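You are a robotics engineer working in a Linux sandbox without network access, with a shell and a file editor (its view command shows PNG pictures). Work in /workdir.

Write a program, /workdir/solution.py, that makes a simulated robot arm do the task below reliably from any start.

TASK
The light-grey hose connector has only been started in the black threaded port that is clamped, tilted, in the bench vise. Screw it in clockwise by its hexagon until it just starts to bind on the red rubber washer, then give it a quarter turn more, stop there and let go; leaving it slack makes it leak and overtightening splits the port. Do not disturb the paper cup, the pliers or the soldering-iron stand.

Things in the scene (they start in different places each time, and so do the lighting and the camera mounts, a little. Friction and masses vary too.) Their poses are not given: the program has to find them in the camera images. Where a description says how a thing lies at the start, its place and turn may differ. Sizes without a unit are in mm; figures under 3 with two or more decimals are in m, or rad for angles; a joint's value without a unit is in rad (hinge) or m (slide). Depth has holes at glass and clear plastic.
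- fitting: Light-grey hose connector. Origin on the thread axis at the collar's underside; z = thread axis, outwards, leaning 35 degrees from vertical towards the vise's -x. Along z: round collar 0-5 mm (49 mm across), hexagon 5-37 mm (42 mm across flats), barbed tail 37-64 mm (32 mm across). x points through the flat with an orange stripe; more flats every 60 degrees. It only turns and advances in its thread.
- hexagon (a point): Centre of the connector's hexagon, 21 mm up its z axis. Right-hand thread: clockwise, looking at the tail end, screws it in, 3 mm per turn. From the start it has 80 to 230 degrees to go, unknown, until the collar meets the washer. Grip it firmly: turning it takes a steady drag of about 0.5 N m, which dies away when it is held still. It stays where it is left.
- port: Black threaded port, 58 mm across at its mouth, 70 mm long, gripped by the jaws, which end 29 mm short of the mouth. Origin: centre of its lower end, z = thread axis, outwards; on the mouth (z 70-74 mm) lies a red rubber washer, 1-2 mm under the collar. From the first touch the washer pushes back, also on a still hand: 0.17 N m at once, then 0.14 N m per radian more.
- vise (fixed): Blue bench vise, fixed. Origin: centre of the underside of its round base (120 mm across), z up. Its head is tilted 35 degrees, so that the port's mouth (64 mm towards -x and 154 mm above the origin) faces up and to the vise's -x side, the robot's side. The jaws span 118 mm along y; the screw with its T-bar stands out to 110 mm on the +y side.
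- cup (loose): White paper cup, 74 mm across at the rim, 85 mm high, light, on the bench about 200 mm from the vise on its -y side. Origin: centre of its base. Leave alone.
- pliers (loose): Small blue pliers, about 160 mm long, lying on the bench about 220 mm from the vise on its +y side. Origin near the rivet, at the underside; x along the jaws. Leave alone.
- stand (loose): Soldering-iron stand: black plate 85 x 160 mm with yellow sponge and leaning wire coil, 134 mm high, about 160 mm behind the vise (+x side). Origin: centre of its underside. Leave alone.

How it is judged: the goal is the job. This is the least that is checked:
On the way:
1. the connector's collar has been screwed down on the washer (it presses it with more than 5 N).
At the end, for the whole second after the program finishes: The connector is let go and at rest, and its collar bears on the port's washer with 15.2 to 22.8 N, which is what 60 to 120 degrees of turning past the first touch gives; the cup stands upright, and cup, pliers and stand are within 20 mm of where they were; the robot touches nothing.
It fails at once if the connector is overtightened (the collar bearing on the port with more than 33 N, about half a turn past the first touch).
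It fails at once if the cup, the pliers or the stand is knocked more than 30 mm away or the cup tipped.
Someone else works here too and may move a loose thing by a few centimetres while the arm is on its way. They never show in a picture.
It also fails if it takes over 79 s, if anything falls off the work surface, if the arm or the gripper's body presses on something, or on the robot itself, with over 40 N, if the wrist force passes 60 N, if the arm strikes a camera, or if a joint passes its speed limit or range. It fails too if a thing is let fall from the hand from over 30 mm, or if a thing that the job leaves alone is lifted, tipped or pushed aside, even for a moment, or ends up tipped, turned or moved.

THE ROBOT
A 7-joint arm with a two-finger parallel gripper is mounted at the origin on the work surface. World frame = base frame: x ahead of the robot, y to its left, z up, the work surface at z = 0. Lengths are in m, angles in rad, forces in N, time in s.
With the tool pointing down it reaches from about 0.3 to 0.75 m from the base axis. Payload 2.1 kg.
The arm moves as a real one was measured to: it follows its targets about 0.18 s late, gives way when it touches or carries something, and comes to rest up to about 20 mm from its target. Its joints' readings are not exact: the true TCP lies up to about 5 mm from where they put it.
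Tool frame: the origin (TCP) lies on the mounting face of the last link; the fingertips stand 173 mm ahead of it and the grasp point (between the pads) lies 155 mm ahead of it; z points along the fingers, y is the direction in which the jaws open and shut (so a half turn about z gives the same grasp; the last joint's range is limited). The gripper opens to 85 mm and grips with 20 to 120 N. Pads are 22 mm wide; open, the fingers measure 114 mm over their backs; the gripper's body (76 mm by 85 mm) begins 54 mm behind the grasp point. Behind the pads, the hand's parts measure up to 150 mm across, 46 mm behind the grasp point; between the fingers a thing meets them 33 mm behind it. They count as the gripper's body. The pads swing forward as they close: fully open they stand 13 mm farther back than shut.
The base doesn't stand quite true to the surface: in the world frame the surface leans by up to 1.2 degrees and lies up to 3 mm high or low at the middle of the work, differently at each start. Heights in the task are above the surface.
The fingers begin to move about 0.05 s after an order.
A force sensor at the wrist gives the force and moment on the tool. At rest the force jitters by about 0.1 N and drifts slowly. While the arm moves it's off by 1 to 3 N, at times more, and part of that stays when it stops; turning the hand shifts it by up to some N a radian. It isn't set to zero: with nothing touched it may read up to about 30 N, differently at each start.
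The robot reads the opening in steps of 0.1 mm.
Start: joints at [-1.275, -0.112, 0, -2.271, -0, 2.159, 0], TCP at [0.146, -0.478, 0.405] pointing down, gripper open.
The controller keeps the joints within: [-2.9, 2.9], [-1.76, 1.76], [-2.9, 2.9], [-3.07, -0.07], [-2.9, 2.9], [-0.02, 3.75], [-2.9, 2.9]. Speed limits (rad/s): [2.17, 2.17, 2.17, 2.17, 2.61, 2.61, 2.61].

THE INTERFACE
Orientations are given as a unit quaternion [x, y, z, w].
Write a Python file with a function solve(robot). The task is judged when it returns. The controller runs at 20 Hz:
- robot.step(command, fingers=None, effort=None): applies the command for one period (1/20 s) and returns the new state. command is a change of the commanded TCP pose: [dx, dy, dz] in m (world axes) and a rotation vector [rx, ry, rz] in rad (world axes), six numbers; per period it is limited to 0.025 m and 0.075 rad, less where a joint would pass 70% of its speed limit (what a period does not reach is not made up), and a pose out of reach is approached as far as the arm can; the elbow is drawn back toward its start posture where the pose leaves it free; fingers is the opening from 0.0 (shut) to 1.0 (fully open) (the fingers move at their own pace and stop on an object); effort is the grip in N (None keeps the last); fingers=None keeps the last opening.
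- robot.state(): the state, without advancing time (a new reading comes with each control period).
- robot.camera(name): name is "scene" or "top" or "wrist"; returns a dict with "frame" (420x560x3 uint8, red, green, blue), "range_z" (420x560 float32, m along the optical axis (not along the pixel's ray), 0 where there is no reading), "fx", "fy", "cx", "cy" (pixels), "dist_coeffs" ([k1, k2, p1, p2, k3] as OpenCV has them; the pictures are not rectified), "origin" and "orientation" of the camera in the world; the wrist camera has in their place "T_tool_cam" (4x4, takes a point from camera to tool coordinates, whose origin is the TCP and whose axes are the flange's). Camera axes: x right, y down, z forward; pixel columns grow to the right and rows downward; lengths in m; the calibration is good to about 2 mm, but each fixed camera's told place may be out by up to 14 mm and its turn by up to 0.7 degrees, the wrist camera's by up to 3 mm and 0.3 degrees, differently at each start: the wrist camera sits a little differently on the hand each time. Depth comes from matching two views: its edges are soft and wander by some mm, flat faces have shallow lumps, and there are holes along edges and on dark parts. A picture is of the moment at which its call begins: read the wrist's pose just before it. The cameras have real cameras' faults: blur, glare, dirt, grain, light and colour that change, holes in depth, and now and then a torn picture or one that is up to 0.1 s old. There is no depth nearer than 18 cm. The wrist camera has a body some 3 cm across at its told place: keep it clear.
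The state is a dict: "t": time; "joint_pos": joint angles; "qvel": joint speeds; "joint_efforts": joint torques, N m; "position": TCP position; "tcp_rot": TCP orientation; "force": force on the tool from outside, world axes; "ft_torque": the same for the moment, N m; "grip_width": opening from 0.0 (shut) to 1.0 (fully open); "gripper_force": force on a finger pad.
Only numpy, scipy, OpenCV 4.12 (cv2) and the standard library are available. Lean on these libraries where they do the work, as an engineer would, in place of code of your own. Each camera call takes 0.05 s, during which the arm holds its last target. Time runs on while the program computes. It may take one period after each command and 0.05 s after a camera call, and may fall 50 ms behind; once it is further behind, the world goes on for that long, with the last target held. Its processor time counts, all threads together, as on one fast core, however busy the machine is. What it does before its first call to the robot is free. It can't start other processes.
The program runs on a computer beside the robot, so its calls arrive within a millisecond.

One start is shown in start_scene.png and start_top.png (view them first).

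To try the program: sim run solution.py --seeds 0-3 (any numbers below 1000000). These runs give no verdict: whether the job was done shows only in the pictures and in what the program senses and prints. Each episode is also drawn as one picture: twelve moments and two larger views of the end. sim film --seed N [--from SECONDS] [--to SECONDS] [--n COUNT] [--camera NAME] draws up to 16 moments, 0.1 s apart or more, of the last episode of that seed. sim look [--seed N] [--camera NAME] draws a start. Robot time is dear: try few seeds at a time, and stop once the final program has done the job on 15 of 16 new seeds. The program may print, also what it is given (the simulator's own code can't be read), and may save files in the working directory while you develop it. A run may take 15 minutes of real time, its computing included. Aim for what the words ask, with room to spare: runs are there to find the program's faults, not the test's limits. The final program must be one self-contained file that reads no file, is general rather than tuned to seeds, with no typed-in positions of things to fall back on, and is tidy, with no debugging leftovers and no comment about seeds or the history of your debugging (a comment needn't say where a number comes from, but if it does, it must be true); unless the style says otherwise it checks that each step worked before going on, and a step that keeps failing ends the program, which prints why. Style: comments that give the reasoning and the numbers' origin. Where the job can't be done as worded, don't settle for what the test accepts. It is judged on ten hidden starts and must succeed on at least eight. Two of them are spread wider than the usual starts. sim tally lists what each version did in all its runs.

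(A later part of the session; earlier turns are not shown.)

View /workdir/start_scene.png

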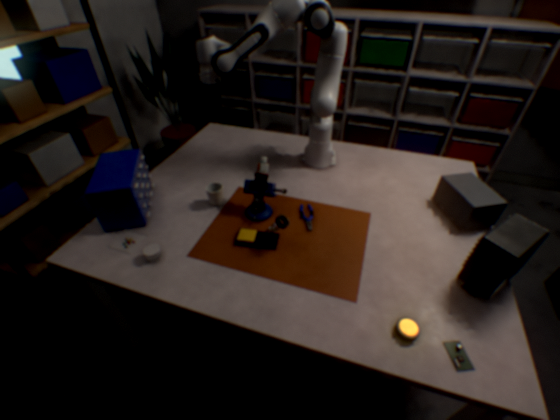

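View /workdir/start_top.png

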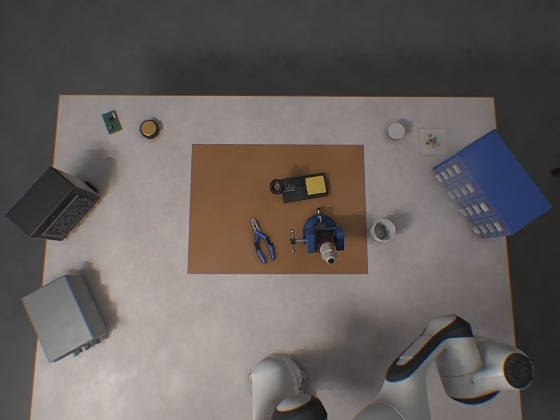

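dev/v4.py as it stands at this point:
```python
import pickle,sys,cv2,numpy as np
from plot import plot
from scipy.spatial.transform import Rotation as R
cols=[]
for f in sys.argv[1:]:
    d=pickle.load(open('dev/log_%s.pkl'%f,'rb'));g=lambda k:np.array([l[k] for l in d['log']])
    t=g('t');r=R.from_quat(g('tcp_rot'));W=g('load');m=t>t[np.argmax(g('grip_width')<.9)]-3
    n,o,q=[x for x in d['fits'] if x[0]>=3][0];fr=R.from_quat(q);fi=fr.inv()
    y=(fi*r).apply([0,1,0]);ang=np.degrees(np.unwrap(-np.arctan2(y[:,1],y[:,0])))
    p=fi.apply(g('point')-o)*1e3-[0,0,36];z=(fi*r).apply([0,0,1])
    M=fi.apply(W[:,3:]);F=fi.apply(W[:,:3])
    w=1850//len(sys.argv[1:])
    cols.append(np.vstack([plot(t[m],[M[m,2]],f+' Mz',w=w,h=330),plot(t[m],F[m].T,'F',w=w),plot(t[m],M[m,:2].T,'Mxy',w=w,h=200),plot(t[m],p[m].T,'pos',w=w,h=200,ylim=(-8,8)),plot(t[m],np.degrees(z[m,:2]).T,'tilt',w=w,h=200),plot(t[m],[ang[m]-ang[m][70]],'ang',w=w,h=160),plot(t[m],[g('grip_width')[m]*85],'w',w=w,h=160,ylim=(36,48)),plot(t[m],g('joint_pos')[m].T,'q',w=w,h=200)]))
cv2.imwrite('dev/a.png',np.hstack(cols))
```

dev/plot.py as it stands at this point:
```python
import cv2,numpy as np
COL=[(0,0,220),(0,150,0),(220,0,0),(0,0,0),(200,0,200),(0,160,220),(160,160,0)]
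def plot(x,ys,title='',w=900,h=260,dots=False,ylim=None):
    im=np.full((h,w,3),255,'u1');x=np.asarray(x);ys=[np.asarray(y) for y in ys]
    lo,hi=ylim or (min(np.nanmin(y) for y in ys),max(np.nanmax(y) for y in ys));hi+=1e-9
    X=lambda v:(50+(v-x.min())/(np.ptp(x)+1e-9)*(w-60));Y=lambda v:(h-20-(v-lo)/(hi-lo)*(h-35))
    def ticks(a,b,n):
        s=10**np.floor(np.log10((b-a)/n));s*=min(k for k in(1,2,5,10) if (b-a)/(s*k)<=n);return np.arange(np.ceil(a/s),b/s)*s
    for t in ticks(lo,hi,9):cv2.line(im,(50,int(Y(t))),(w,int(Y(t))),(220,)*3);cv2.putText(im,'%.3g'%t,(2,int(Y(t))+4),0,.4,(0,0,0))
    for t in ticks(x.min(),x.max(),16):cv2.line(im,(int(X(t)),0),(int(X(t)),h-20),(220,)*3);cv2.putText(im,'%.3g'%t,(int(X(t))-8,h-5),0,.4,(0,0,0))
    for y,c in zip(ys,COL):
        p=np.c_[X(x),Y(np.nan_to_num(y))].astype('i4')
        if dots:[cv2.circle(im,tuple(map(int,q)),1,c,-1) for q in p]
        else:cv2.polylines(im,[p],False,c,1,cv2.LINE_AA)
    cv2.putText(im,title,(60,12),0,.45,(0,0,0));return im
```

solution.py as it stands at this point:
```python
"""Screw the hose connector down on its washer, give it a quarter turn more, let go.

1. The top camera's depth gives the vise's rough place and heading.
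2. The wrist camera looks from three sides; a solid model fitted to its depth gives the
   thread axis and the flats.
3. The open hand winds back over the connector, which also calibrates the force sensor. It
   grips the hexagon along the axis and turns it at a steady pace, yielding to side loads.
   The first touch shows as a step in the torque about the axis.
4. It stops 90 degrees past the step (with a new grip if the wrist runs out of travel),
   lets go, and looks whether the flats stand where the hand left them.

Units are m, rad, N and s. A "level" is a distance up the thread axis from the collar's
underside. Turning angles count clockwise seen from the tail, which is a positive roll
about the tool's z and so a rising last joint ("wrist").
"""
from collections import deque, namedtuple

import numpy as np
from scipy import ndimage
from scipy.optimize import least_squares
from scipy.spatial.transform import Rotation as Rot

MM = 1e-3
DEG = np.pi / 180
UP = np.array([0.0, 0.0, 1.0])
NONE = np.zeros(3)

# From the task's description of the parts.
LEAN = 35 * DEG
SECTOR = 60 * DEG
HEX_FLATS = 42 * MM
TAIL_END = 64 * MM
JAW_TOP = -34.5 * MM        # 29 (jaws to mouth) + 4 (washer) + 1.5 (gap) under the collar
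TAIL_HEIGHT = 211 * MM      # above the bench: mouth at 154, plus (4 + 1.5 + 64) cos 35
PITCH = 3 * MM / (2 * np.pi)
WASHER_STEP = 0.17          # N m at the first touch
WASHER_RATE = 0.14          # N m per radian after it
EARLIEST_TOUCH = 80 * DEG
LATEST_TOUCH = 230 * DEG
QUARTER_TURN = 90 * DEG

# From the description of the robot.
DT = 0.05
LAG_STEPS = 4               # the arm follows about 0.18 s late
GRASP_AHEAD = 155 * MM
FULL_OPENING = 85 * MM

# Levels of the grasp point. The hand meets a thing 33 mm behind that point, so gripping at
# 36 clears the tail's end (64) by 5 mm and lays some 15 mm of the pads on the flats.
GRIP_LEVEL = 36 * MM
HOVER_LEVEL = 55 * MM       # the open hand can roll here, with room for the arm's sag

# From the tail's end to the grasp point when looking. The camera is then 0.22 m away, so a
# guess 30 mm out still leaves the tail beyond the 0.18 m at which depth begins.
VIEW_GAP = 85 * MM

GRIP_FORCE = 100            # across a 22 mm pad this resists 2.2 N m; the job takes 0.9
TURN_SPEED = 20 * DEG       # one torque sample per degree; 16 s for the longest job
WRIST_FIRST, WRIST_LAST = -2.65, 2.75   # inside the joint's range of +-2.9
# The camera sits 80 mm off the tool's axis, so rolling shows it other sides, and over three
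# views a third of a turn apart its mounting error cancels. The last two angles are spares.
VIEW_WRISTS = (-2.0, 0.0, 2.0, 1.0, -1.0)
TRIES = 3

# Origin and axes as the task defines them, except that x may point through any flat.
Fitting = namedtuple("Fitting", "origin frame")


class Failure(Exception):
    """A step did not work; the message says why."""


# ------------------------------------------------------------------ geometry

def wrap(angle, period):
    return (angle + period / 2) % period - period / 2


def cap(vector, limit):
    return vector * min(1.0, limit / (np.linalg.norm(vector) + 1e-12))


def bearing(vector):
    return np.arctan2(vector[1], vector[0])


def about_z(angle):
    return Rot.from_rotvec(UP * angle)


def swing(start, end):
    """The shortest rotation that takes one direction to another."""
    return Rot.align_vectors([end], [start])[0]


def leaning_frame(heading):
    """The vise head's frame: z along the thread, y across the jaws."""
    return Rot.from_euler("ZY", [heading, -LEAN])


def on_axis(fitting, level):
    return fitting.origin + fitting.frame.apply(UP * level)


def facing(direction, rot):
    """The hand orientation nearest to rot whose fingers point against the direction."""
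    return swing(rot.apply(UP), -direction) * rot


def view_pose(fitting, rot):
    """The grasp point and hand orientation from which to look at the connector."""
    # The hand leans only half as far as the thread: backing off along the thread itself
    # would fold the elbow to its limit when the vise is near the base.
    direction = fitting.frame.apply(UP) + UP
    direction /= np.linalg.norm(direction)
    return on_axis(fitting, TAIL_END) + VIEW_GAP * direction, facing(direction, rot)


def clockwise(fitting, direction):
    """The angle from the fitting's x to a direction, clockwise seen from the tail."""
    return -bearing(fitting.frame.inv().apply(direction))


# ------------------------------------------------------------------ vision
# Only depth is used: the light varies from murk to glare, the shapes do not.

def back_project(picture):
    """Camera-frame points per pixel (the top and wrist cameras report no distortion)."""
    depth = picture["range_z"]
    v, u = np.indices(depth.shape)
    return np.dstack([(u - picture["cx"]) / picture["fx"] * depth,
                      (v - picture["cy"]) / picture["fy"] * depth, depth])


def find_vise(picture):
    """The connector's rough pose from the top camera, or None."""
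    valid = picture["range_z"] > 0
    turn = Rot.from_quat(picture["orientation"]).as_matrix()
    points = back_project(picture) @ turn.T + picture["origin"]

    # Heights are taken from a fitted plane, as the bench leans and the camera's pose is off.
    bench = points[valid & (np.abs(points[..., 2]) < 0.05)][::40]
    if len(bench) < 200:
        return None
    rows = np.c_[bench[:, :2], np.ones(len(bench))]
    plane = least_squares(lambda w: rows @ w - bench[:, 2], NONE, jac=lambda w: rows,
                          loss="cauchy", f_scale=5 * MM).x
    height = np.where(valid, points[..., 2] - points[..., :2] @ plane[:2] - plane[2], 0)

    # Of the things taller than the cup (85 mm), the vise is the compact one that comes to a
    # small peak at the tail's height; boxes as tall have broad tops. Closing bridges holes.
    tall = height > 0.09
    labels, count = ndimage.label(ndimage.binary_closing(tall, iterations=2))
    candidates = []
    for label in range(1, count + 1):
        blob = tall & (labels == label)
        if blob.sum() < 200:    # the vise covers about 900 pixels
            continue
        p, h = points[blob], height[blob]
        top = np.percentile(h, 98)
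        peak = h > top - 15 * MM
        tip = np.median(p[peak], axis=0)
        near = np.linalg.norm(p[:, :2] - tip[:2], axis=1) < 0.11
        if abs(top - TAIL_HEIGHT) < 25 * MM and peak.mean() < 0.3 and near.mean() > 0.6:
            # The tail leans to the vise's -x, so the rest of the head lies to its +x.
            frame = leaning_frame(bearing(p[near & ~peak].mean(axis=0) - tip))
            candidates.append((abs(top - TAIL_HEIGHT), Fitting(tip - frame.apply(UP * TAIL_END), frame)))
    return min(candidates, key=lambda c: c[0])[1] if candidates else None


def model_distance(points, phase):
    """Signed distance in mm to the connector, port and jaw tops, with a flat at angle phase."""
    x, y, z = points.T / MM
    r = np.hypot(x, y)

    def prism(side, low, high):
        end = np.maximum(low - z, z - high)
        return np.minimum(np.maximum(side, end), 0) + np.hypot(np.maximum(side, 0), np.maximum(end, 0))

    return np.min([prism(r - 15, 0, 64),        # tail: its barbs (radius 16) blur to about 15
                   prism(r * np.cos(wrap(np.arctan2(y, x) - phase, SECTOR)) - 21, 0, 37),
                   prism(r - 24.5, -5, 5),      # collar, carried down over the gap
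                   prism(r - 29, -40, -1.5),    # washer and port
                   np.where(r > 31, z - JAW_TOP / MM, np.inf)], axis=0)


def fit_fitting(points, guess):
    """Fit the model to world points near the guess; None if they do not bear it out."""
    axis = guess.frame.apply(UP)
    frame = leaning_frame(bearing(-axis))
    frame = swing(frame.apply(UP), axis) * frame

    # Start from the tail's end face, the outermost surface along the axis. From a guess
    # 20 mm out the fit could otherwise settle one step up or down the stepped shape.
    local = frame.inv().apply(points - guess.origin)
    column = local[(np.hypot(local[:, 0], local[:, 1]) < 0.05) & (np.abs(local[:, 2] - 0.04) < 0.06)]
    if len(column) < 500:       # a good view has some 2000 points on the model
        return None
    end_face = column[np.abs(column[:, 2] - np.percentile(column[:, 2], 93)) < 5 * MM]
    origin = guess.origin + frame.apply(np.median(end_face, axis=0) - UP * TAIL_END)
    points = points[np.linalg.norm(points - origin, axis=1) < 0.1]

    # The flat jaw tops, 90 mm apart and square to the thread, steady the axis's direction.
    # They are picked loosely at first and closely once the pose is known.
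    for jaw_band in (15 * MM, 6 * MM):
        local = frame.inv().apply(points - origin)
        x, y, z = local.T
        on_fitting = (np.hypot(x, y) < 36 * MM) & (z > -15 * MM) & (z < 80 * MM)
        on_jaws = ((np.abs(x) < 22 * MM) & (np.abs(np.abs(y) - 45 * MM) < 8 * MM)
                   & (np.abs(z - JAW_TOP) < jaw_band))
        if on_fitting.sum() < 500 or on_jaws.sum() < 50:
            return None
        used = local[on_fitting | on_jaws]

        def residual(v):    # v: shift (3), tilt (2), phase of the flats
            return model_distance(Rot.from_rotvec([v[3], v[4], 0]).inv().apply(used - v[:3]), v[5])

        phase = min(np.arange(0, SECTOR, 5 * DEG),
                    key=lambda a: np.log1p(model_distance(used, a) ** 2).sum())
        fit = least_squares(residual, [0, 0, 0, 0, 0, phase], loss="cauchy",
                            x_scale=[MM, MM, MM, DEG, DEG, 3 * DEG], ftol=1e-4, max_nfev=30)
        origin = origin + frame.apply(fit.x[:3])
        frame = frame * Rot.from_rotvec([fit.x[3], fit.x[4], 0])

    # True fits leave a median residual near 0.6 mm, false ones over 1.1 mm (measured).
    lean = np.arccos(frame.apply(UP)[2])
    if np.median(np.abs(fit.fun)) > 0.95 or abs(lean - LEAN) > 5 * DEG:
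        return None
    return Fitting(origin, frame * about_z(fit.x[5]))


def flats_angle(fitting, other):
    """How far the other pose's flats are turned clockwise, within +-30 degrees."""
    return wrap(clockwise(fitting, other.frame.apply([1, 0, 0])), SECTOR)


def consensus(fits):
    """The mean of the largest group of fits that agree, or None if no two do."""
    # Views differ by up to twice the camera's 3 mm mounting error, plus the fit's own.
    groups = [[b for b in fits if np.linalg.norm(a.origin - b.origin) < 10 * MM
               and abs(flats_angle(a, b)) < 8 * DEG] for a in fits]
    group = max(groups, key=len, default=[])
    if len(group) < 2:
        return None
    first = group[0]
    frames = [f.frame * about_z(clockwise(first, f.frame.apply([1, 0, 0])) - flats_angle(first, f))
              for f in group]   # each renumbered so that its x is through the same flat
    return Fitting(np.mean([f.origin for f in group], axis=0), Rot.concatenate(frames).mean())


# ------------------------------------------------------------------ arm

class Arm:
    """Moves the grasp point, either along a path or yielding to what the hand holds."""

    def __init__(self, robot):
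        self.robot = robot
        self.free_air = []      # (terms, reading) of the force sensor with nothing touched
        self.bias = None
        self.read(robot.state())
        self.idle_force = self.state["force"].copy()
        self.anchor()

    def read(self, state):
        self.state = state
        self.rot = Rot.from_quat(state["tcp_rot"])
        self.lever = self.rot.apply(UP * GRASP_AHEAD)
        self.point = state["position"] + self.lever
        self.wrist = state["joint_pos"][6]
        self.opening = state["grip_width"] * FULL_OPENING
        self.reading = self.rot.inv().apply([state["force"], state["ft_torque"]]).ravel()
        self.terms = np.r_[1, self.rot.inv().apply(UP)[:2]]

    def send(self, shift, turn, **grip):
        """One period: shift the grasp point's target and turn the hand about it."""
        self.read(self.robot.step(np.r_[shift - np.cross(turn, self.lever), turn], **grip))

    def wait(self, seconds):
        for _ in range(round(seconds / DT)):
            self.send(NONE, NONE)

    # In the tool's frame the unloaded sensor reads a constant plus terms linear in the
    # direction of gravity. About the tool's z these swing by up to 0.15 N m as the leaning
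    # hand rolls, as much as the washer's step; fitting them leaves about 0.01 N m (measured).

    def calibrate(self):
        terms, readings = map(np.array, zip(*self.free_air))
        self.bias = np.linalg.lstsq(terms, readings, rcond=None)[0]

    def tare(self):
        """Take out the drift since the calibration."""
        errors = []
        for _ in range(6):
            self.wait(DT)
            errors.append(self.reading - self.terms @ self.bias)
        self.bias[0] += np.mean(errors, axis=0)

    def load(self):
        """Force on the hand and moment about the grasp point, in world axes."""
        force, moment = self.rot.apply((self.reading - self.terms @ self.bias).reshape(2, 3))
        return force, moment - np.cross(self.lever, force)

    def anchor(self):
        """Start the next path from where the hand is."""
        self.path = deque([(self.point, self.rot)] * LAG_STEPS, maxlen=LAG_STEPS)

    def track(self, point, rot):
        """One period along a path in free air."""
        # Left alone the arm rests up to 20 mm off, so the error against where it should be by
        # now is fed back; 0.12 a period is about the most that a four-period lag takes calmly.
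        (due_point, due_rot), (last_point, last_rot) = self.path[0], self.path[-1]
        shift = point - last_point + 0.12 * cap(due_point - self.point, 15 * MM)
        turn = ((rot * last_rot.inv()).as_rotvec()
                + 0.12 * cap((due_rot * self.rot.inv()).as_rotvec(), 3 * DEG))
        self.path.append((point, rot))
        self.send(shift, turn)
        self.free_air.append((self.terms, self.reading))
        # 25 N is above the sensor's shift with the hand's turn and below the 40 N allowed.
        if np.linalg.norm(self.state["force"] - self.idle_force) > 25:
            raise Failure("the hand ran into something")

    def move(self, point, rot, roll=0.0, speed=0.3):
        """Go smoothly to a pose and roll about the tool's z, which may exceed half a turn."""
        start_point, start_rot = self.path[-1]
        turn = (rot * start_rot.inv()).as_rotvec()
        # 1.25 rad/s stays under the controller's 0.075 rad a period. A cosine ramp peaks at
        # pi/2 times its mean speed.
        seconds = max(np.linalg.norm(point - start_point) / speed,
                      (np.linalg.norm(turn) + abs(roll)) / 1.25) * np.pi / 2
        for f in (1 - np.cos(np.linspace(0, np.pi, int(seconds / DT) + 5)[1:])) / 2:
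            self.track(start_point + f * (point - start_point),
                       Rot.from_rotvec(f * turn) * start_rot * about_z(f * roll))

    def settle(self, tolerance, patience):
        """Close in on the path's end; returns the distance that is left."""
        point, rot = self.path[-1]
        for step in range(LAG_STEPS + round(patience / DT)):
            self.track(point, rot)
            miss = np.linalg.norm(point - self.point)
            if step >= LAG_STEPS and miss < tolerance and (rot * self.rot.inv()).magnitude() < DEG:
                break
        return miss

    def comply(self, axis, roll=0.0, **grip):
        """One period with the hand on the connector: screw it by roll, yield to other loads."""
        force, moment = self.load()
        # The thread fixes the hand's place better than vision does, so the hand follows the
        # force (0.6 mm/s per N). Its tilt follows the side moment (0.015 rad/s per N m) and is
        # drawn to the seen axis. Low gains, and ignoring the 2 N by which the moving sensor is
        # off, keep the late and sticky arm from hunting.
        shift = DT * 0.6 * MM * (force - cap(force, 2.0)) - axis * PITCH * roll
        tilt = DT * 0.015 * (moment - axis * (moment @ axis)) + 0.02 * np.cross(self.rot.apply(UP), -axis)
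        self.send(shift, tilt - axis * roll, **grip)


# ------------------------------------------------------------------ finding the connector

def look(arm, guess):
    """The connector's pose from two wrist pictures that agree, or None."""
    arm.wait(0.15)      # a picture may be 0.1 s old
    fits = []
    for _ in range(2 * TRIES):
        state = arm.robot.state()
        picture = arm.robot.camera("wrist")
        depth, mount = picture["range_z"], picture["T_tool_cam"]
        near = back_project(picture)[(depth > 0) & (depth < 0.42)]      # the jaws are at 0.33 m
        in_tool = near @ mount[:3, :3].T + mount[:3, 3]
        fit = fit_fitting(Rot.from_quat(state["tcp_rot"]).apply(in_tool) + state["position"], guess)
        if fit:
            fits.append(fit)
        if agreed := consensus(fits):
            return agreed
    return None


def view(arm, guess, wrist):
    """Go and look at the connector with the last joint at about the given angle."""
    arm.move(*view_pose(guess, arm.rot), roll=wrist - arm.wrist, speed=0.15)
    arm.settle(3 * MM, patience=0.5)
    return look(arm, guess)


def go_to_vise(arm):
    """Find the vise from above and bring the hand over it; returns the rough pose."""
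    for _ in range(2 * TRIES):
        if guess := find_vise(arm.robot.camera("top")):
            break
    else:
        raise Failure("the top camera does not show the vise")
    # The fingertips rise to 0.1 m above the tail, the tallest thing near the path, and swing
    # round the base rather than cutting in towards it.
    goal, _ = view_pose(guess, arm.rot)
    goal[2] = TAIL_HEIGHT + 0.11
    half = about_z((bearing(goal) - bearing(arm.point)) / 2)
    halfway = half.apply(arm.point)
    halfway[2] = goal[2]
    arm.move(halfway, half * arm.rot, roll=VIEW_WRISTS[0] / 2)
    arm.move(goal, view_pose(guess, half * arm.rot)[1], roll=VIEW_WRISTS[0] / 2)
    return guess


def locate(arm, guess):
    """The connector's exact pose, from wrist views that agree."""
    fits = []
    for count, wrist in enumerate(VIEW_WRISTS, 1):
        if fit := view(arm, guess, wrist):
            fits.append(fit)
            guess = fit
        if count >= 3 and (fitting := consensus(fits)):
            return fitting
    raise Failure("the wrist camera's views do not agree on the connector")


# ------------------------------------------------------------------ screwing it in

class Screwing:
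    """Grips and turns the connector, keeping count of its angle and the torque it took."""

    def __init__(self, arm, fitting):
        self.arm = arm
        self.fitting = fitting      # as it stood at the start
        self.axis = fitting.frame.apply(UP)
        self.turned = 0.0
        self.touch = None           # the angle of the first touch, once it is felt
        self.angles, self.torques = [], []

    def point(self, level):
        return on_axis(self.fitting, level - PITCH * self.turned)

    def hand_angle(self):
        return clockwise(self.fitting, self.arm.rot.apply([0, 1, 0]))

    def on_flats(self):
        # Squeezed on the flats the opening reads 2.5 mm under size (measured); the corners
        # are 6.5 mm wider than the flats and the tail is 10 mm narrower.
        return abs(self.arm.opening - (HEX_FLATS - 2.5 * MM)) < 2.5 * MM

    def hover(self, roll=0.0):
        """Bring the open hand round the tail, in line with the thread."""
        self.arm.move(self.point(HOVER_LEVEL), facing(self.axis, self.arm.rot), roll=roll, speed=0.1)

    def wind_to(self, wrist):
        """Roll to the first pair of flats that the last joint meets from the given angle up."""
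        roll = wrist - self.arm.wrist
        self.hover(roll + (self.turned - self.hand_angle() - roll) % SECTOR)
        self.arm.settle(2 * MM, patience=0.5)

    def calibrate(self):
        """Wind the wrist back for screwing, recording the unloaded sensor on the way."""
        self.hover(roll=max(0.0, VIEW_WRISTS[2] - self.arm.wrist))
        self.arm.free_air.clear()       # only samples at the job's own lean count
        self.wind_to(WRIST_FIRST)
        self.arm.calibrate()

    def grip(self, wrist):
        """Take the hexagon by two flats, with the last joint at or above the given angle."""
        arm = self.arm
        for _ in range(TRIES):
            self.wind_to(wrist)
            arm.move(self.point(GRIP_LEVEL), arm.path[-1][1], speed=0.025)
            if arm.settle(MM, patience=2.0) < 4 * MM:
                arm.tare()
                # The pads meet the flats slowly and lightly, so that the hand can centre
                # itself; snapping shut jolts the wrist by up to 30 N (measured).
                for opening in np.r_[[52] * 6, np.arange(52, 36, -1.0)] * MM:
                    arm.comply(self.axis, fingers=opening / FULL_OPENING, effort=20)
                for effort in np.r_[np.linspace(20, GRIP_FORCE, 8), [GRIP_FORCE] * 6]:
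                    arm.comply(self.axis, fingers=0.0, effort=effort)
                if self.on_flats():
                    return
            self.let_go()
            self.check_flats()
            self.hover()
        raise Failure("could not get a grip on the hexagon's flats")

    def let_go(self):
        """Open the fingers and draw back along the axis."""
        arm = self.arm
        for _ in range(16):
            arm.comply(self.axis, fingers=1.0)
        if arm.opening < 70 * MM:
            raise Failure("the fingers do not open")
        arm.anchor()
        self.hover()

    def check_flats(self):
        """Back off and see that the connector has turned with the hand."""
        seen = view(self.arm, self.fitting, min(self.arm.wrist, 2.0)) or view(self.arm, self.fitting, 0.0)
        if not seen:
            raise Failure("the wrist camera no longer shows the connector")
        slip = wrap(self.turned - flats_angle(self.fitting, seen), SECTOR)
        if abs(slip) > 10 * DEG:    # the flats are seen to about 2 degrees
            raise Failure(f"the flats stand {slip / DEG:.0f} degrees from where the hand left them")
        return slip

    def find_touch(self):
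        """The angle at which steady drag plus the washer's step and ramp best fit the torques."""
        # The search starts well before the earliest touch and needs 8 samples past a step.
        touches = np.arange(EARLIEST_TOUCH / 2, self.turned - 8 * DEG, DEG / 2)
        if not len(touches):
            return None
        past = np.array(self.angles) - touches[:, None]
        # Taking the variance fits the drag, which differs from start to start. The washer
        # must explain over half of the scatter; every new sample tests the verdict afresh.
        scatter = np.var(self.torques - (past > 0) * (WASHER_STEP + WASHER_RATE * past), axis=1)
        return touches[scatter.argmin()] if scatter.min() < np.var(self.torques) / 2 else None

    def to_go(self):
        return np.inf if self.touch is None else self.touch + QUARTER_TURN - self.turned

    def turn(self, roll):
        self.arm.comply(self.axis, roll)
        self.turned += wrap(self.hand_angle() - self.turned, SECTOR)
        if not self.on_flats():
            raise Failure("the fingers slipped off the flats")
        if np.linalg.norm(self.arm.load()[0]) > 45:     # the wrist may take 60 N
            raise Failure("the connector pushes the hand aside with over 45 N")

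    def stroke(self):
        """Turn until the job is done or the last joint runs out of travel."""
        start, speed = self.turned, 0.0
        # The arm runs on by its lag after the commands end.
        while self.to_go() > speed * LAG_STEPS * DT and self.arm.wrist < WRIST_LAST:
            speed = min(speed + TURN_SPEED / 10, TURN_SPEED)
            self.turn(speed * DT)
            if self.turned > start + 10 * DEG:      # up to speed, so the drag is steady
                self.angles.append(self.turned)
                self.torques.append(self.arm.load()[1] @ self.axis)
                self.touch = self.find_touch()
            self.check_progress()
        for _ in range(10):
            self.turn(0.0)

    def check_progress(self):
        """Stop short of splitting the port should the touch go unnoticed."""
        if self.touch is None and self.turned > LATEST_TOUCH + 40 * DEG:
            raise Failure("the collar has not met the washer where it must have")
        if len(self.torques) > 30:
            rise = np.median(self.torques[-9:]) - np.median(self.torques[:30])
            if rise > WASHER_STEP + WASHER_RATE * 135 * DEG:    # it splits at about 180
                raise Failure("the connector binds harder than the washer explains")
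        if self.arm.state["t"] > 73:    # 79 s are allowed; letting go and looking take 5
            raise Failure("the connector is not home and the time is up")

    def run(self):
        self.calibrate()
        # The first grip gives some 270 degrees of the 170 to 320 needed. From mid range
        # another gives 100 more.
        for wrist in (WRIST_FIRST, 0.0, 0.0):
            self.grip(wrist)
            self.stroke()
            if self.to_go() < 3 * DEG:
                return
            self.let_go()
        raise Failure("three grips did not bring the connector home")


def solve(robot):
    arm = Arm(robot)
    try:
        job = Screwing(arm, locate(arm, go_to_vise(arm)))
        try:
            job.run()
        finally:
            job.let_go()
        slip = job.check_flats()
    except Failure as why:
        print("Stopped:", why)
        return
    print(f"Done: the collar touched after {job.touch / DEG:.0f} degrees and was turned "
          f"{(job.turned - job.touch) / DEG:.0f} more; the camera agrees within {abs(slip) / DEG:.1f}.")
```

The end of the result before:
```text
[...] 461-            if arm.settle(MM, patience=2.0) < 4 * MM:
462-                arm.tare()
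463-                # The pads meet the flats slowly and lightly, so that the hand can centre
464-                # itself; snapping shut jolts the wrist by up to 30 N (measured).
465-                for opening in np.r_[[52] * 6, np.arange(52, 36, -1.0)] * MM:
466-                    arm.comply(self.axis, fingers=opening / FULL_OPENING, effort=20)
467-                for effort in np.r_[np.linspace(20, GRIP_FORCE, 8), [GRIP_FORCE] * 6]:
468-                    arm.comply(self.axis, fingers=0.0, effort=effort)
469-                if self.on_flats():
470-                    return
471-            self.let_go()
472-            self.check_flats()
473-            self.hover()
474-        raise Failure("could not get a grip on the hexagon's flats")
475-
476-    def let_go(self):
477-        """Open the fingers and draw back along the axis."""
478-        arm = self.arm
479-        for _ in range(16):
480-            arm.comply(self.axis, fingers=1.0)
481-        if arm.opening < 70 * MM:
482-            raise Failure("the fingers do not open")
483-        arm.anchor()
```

```bash
cd /workdir; python3 - <<'E'
s=open('solution.py').read()
def rep(a,b):
    global s
    assert s.count(a)==1,a
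    s=s.replace(a,b)
rep('''            self.stroke()
            if self.to_go() < 3 * DEG:
                return
            self.let_go()
''','''            try:
                self.stroke()
            finally:
                self.let_go()
            if self.to_go() < 3 * DEG:
                return
''')
rep('''        try:
            job.run()
        finally:
            job.let_go()
''','''        job.run()
''')
open('solution.py','w').write(s)
E
sh dev/mk.sh; sim run dev/logged.py --seeds 12,16,35
```

```text
seed 12: ran (46.3 s, 0.05 s of it while the program computed)
  peaks (forces smoothed over 0.04 s; joint_speed as a share of its limit): {'wrist_N': 12.69, 'joint_speed': 0.49}
  printed:
    look 6.5 2 [ 0.28 -0.67  0.17 -2.78  0.06  2.42 -1.95] miss 4.8 (array([396.2, 154.2, 181.5]), array([-0.57 , -0.131,  0.811]))
    look 10.1 2 [ 0.11 -0.82  0.31 -2.82  0.26  2.33 -0.17] miss 2.3 (array([394.6, 156.5, 181.8]), array([-0.568, -0.126,  0.814]))
    look 13.9 2 [ 0.06 -0.84  0.37 -2.81  0.31  2.29  1.97] miss 5.2 (array([396.4, 156.6, 182.2]), array([-0.559, -0.127,  0.819]))
    grip 27.0 [ 0.19 -0.39  0.45 -3.04  0.61  3.28 -1.93] 39.7
    stroke 41.5 271.0 drag 0.533 sd 0.0118 end 0.899 [ 0.04 -0.32  0.74 -2.83  1.66  3.27  1.89]
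    look 44.9 2 [-0.07 -0.84  0.48 -2.79  0.45  2.27  2.61] miss 2.1 (array([397.3, 156.1, 181.6]), array([-0.56 , -0.135,  0.817]))
    Done: the collar touched after 180 degrees and was turned 91 more; the camera agrees within 0.1.
    /workdir/dev/log_323659.pkl [-1.28 -0.97 -0.   -3.07 -0.    1.97 -2.06] [ 0.29 -0.11  0.81 -2.13  1.66  3.29  2.61]
seed 16: ran (44.8 s)
  peaks (forces smoothed over 0.04 s; joint_speed as a share of its limit): {'wrist_N': 14.04, 'joint_speed': 0.44}
  printed:
    look 6.2 2 [ 0.09 -0.68  0.17 -2.77  0.01  2.39 -1.96] miss 4.1 (array([432. ,  91.2, 186.1]), array([-0.573,  0.052,  0.818]))
    look 9.7 2 [-0.02 -0.73  0.3  -2.75  0.14  2.33 -0.06] miss 3.1 (array([435.1,  92. , 187.8]), array([-0.571,  0.049,  0.819]))
    look 13.4 2 [-0.04 -0.72  0.32 -2.73  0.16  2.33  1.99] miss 5.4 (array([433.5,  88.5, 187.1]), array([-0.564,  0.053,  0.824]))
    grip 27.8 [ 0.09 -0.36 -0.01 -2.87 -1.25  3.04 -1.72] 39.6
    stroke 40.1 227.3 drag 0.526 sd 0.0125 end 0.928 [-0.31 -0.43  0.72 -3.    0.22  3.22  1.17]
    look 43.4 2 [-0.02 -0.71  0.3  -2.73  0.14  2.31  1.15] miss 3.1 (array([436. ,  88.6, 186.3]), array([-0.574,  0.021,  0.819]))
    Done: the collar touched after 137 degrees and was turned 90 more; the camera agrees within 0.1.
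    /workdir/dev/log_337514.pkl [-1.28 -0.75 -0.25 -3.02 -1.32  1.97 -2.02] [ 0.35 -0.11  0.72 -2.13  0.25  3.22  2.26]
seed 35: ran (57.25 s, 0.05 s of it while the program computed)
  peaks (forces smoothed over 0.04 s; joint_speed as a share of its limit): {'wrist_N': 10.0, 'joint_speed': 0.44}
  printed:
    look 5.7 2 [-0.38 -0.41 -0.02 -2.5   0.34  2.2  -2.01] miss 4.3 (array([ 452.4, -105.7,  180.6]), array([-0.491, -0.296,  0.819]))
    look 9.3 2 [-0.48 -0.49  0.07 -2.58  0.38  2.25 -0.03] miss 3.1 (array([ 455.7, -108.1,  181. ]), array([-0.494, -0.281,  0.823]))
    look 13.1 2 [-0.52 -0.48  0.1  -2.57  0.38  2.24  2.  ] miss 1.6 (array([ 452.7, -109.9,  179.7]), array([-0.493, -0.297,  0.818]))
    grip 24.8 [-0.01 -0.26 -0.33 -2.72  0.99  2.69 -2.  ] 39.8
    stroke 39.7 279.4 drag 0.534 sd 0.0091 end 0.843 [-0.27 -0.23 -0.08 -2.7   1.09  2.63  2.81]
    grip 50.2 [-0.16 -0.23 -0.18 -2.7   1.06  2.66  0.74] 40.0
    stroke 52.5 305.9 drag 0.533 sd 0.009 end 0.903 [-0.19 -0.23 -0.15 -2.7   1.07  2.65  1.2 ]
    look 55.8 2 [-0.43 -0.48  0.01 -2.58  0.32  2.24  1.92] miss 4.0 (array([ 453.4, -109.5,  178.8]), array([-0.492, -0.297,  0.818]))
    Done: the collar touched after 216 degrees and was turned 90 more; the camera agrees within 1.3.
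    /workdir/dev/log_358880.pkl [-1.28 -0.5  -0.59 -2.76 -0.    1.97 -2.29] [ 0.21 -0.11  0.17 -2.14  1.09  2.74  2.86]
seed 12 drawn, picture: /workdir/pics/film_49_12.png
seed 16 drawn, picture: /workdir/pics/film_49_16.png
seed 35 drawn, picture: /workdir/pics/film_49_35.png
3 run
```

```bash
cd /workdir; python3 dev/v4.py 323659 337514 358880
```

View /workdir/dev/a.png

```bash
cd /workdir; sim film --seed 12 --from 14 --to 44 --n 12 --camera wrist
```

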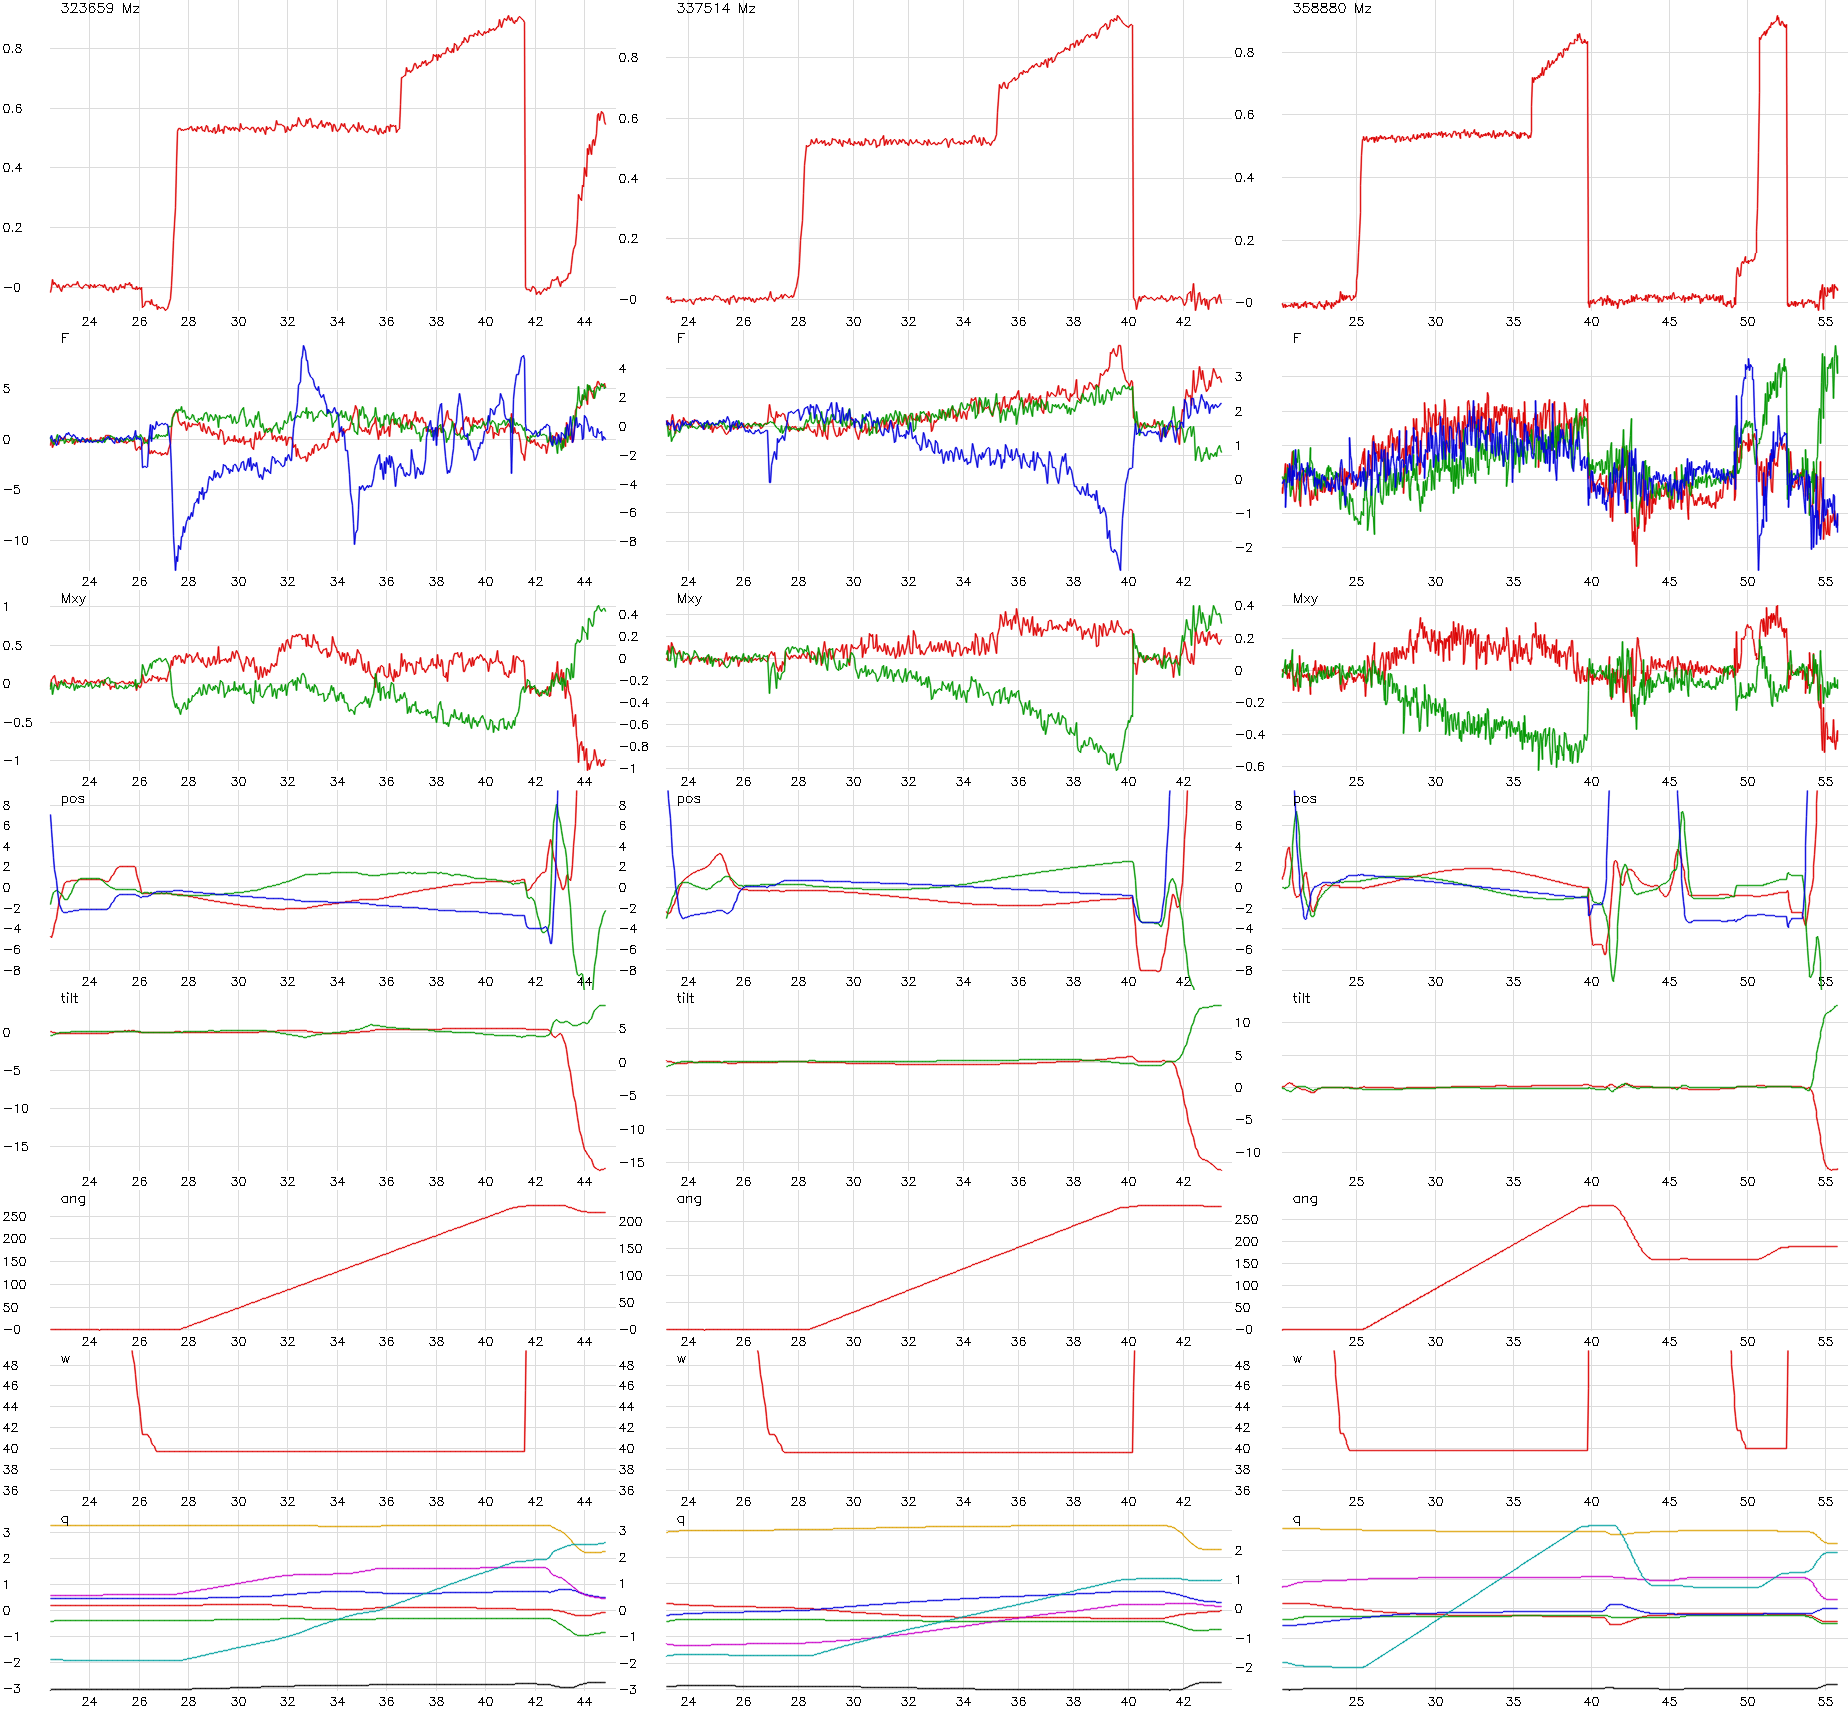

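```text
picture: /workdir/pics/part_0_12.png
```

View /workdir/pics/part_0_12.png

```bash
cd /workdir; cat > dev/v6.py <<'E'
import pickle,sys,cv2,numpy as np
from plot import plot
ims=[]
for f in sys.argv[1:]:
    d=pickle.load(open('dev/log_%s.pkl'%f,'rb'));g=lambda k:np.array([l[k] for l in d['log']]);t=g('t');q=g('joint_pos')
    print(f,q[:,3].min(),t[q[:,3].argmin()],q[:,6].max(),t[q[:,6].argmax()],np.linalg.norm(g('force')-g('force')[0],axis=1)[g('grip_width')>.95].max())
    e=(g('point')[4:]-g('ref')[1:-3])*1e3
    ims.append(np.vstack([plot(t,q.T,f),plot(t,[q[:,3]],'q4'),plot(t[4:],e.T,'err',ylim=(-25,25)),plot(t,g('joint_efforts').T,'tau')]))
cv2.imwrite('dev/a.png',np.hstack(ims))
E
python3 dev/v6.py 323659 358880
```

View /workdir/dev/a.png

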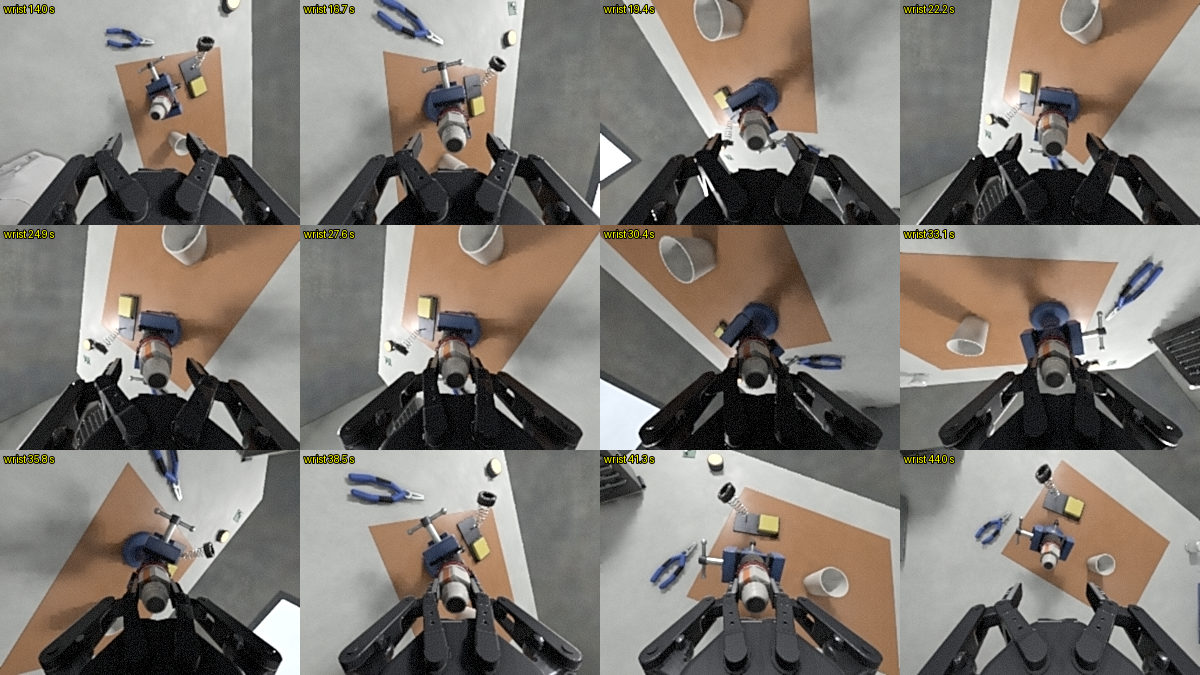

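```text
323659 -3.0703946554634456 16.65 2.6067117910754236 44.85 3.3386698048251344
358880 -2.7608931764739957 20.7 2.8582493695828544 41.2 2.958803534752597
```

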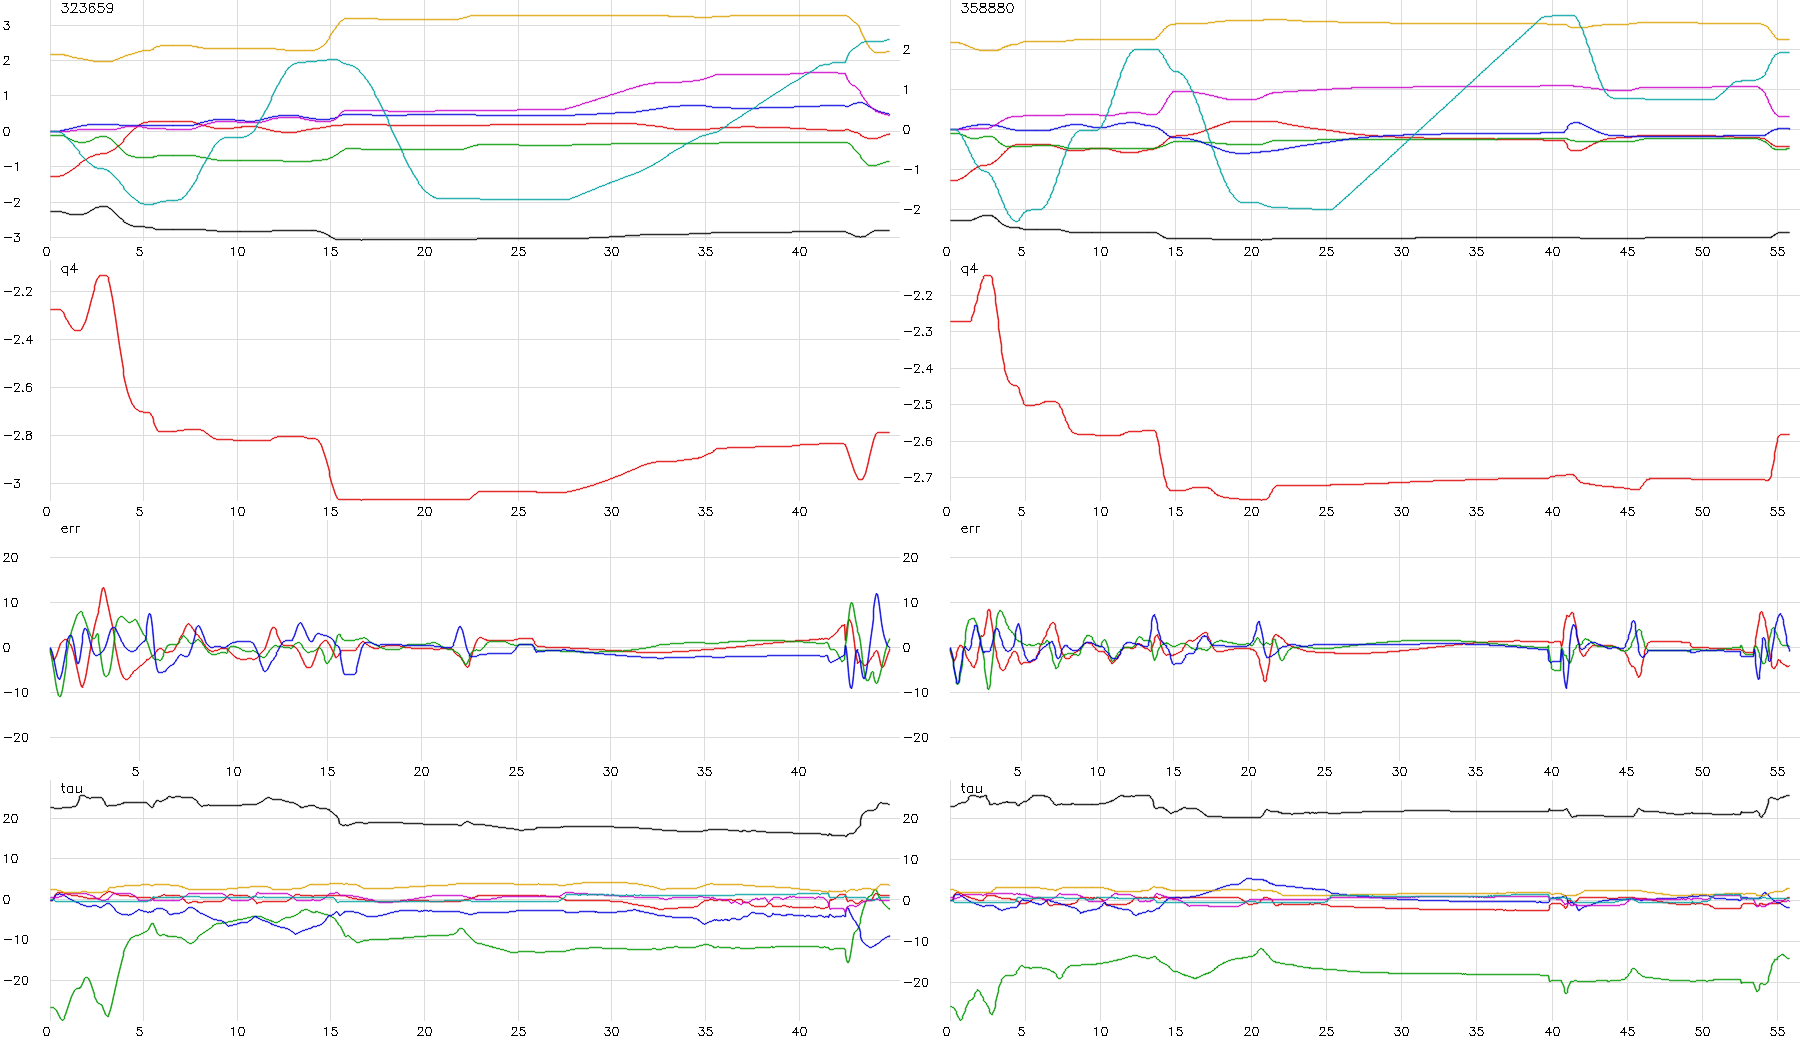

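```bash
cd /workdir; python3 - <<'E'
s=open('solution.py').read()
def rep(a,b):
    global s
    assert s.count(a)==1,a
    s=s.replace(a,b)
rep('-2.65, 2.75   #','-2.65, 2.7    #')
rep('min(self.arm.wrist, 2.0)','min(self.arm.wrist, 1.0)')
rep('''0.12 a period is about the most that a four-period lag takes calmly.''','''0.12 a period is a third of the gain at which such a lag oscillates.''')
rep('by up to 30 N (measured)','by nearly 30 N (measured)')
rep('swing by up to 0.15 N m','swing by about 0.15 N m')
rep('reads 2.5 mm under size (measured); the corners\n        # are','reads 2 to 2.5 mm under size (measured); the\n        # corners are')
rep('another gives 100 more','another gives about 100 more')
rep('> 73:    # 79 s are allowed; letting go and looking take 5','> 72:    # 79 s are allowed; letting go and looking take up to 6')
open('solution.py','w').write(s)
E
cat > dev/v7.py <<'E'
import pickle,sys,glob,numpy as np
sys.path.insert(0,'/workdir')
import solution as S
from solution import *
ls=S.least_squares;last=[None]
def spy(*a,**k):
    last[0]=ls(*a,**k);return last[0]
S.least_squares=spy
rng=np.random.default_rng(0);ok=bad=none=0
for f in ['323659','337514','358880']:
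    d=pickle.load(open('dev/log_%s.pkl'%f,'rb'));n,o,q=d['fits'][0];F=Fitting(o,Rot.from_quat(q));out=[]
    for n,st,c in d['pics'][1:]:
        z=c['range_z'];T=c['T_tool_cam'];P=Rot.from_quat(st['tcp_rot']).apply(back_project(c)[(z>0)&(z<.42)]@T[:3,:3].T+T[:3,3])+st['position']
        fit_fitting(P,F);out.append((len(last[0].fun),round(float(np.median(abs(last[0].fun))),2)))
        for k in range(8):   # deliberately poor guesses: 30 mm, up to 20 degrees of heading
            e=rng.normal(size=3);fr=about_z(rng.uniform(-20,20)*DEG)*F.frame
            r=fit_fitting(P,Fitting(on_axis(F,.064)+e/np.linalg.norm(e)*.03-fr.apply(UP*.064),fr))
            if r is None:none+=1
            elif np.linalg.norm(r.origin-o)<.006 and np.dot(r.frame.apply(UP),F.frame.apply(UP))>np.cos(3*DEG):ok+=1
            else:bad+=1;print('bad',r.origin-o)
    print(f,out)
print(ok,bad,none)
E
python3 dev/v7.py; awk 'length>110' solution.py
```

```text
323659 [(2532, 0.47), (2553, 0.46), (1545, 0.57), (1550, 0.62), (2143, 0.51), (2097, 0.5), (2389, 0.71), (2399, 0.75)]
337514 [(2394, 0.46), (2471, 0.49), (1585, 0.61), (1585, 0.63), (2029, 0.54), (2027, 0.51), (1590, 0.66), (1652, 0.68)]
358880 [(1928, 0.57), (1905, 0.55), (1775, 0.53), (1784, 0.56), (2468, 0.54), (2497, 0.48), (2467, 0.69), (2452, 0.74)]
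190 0 2
```

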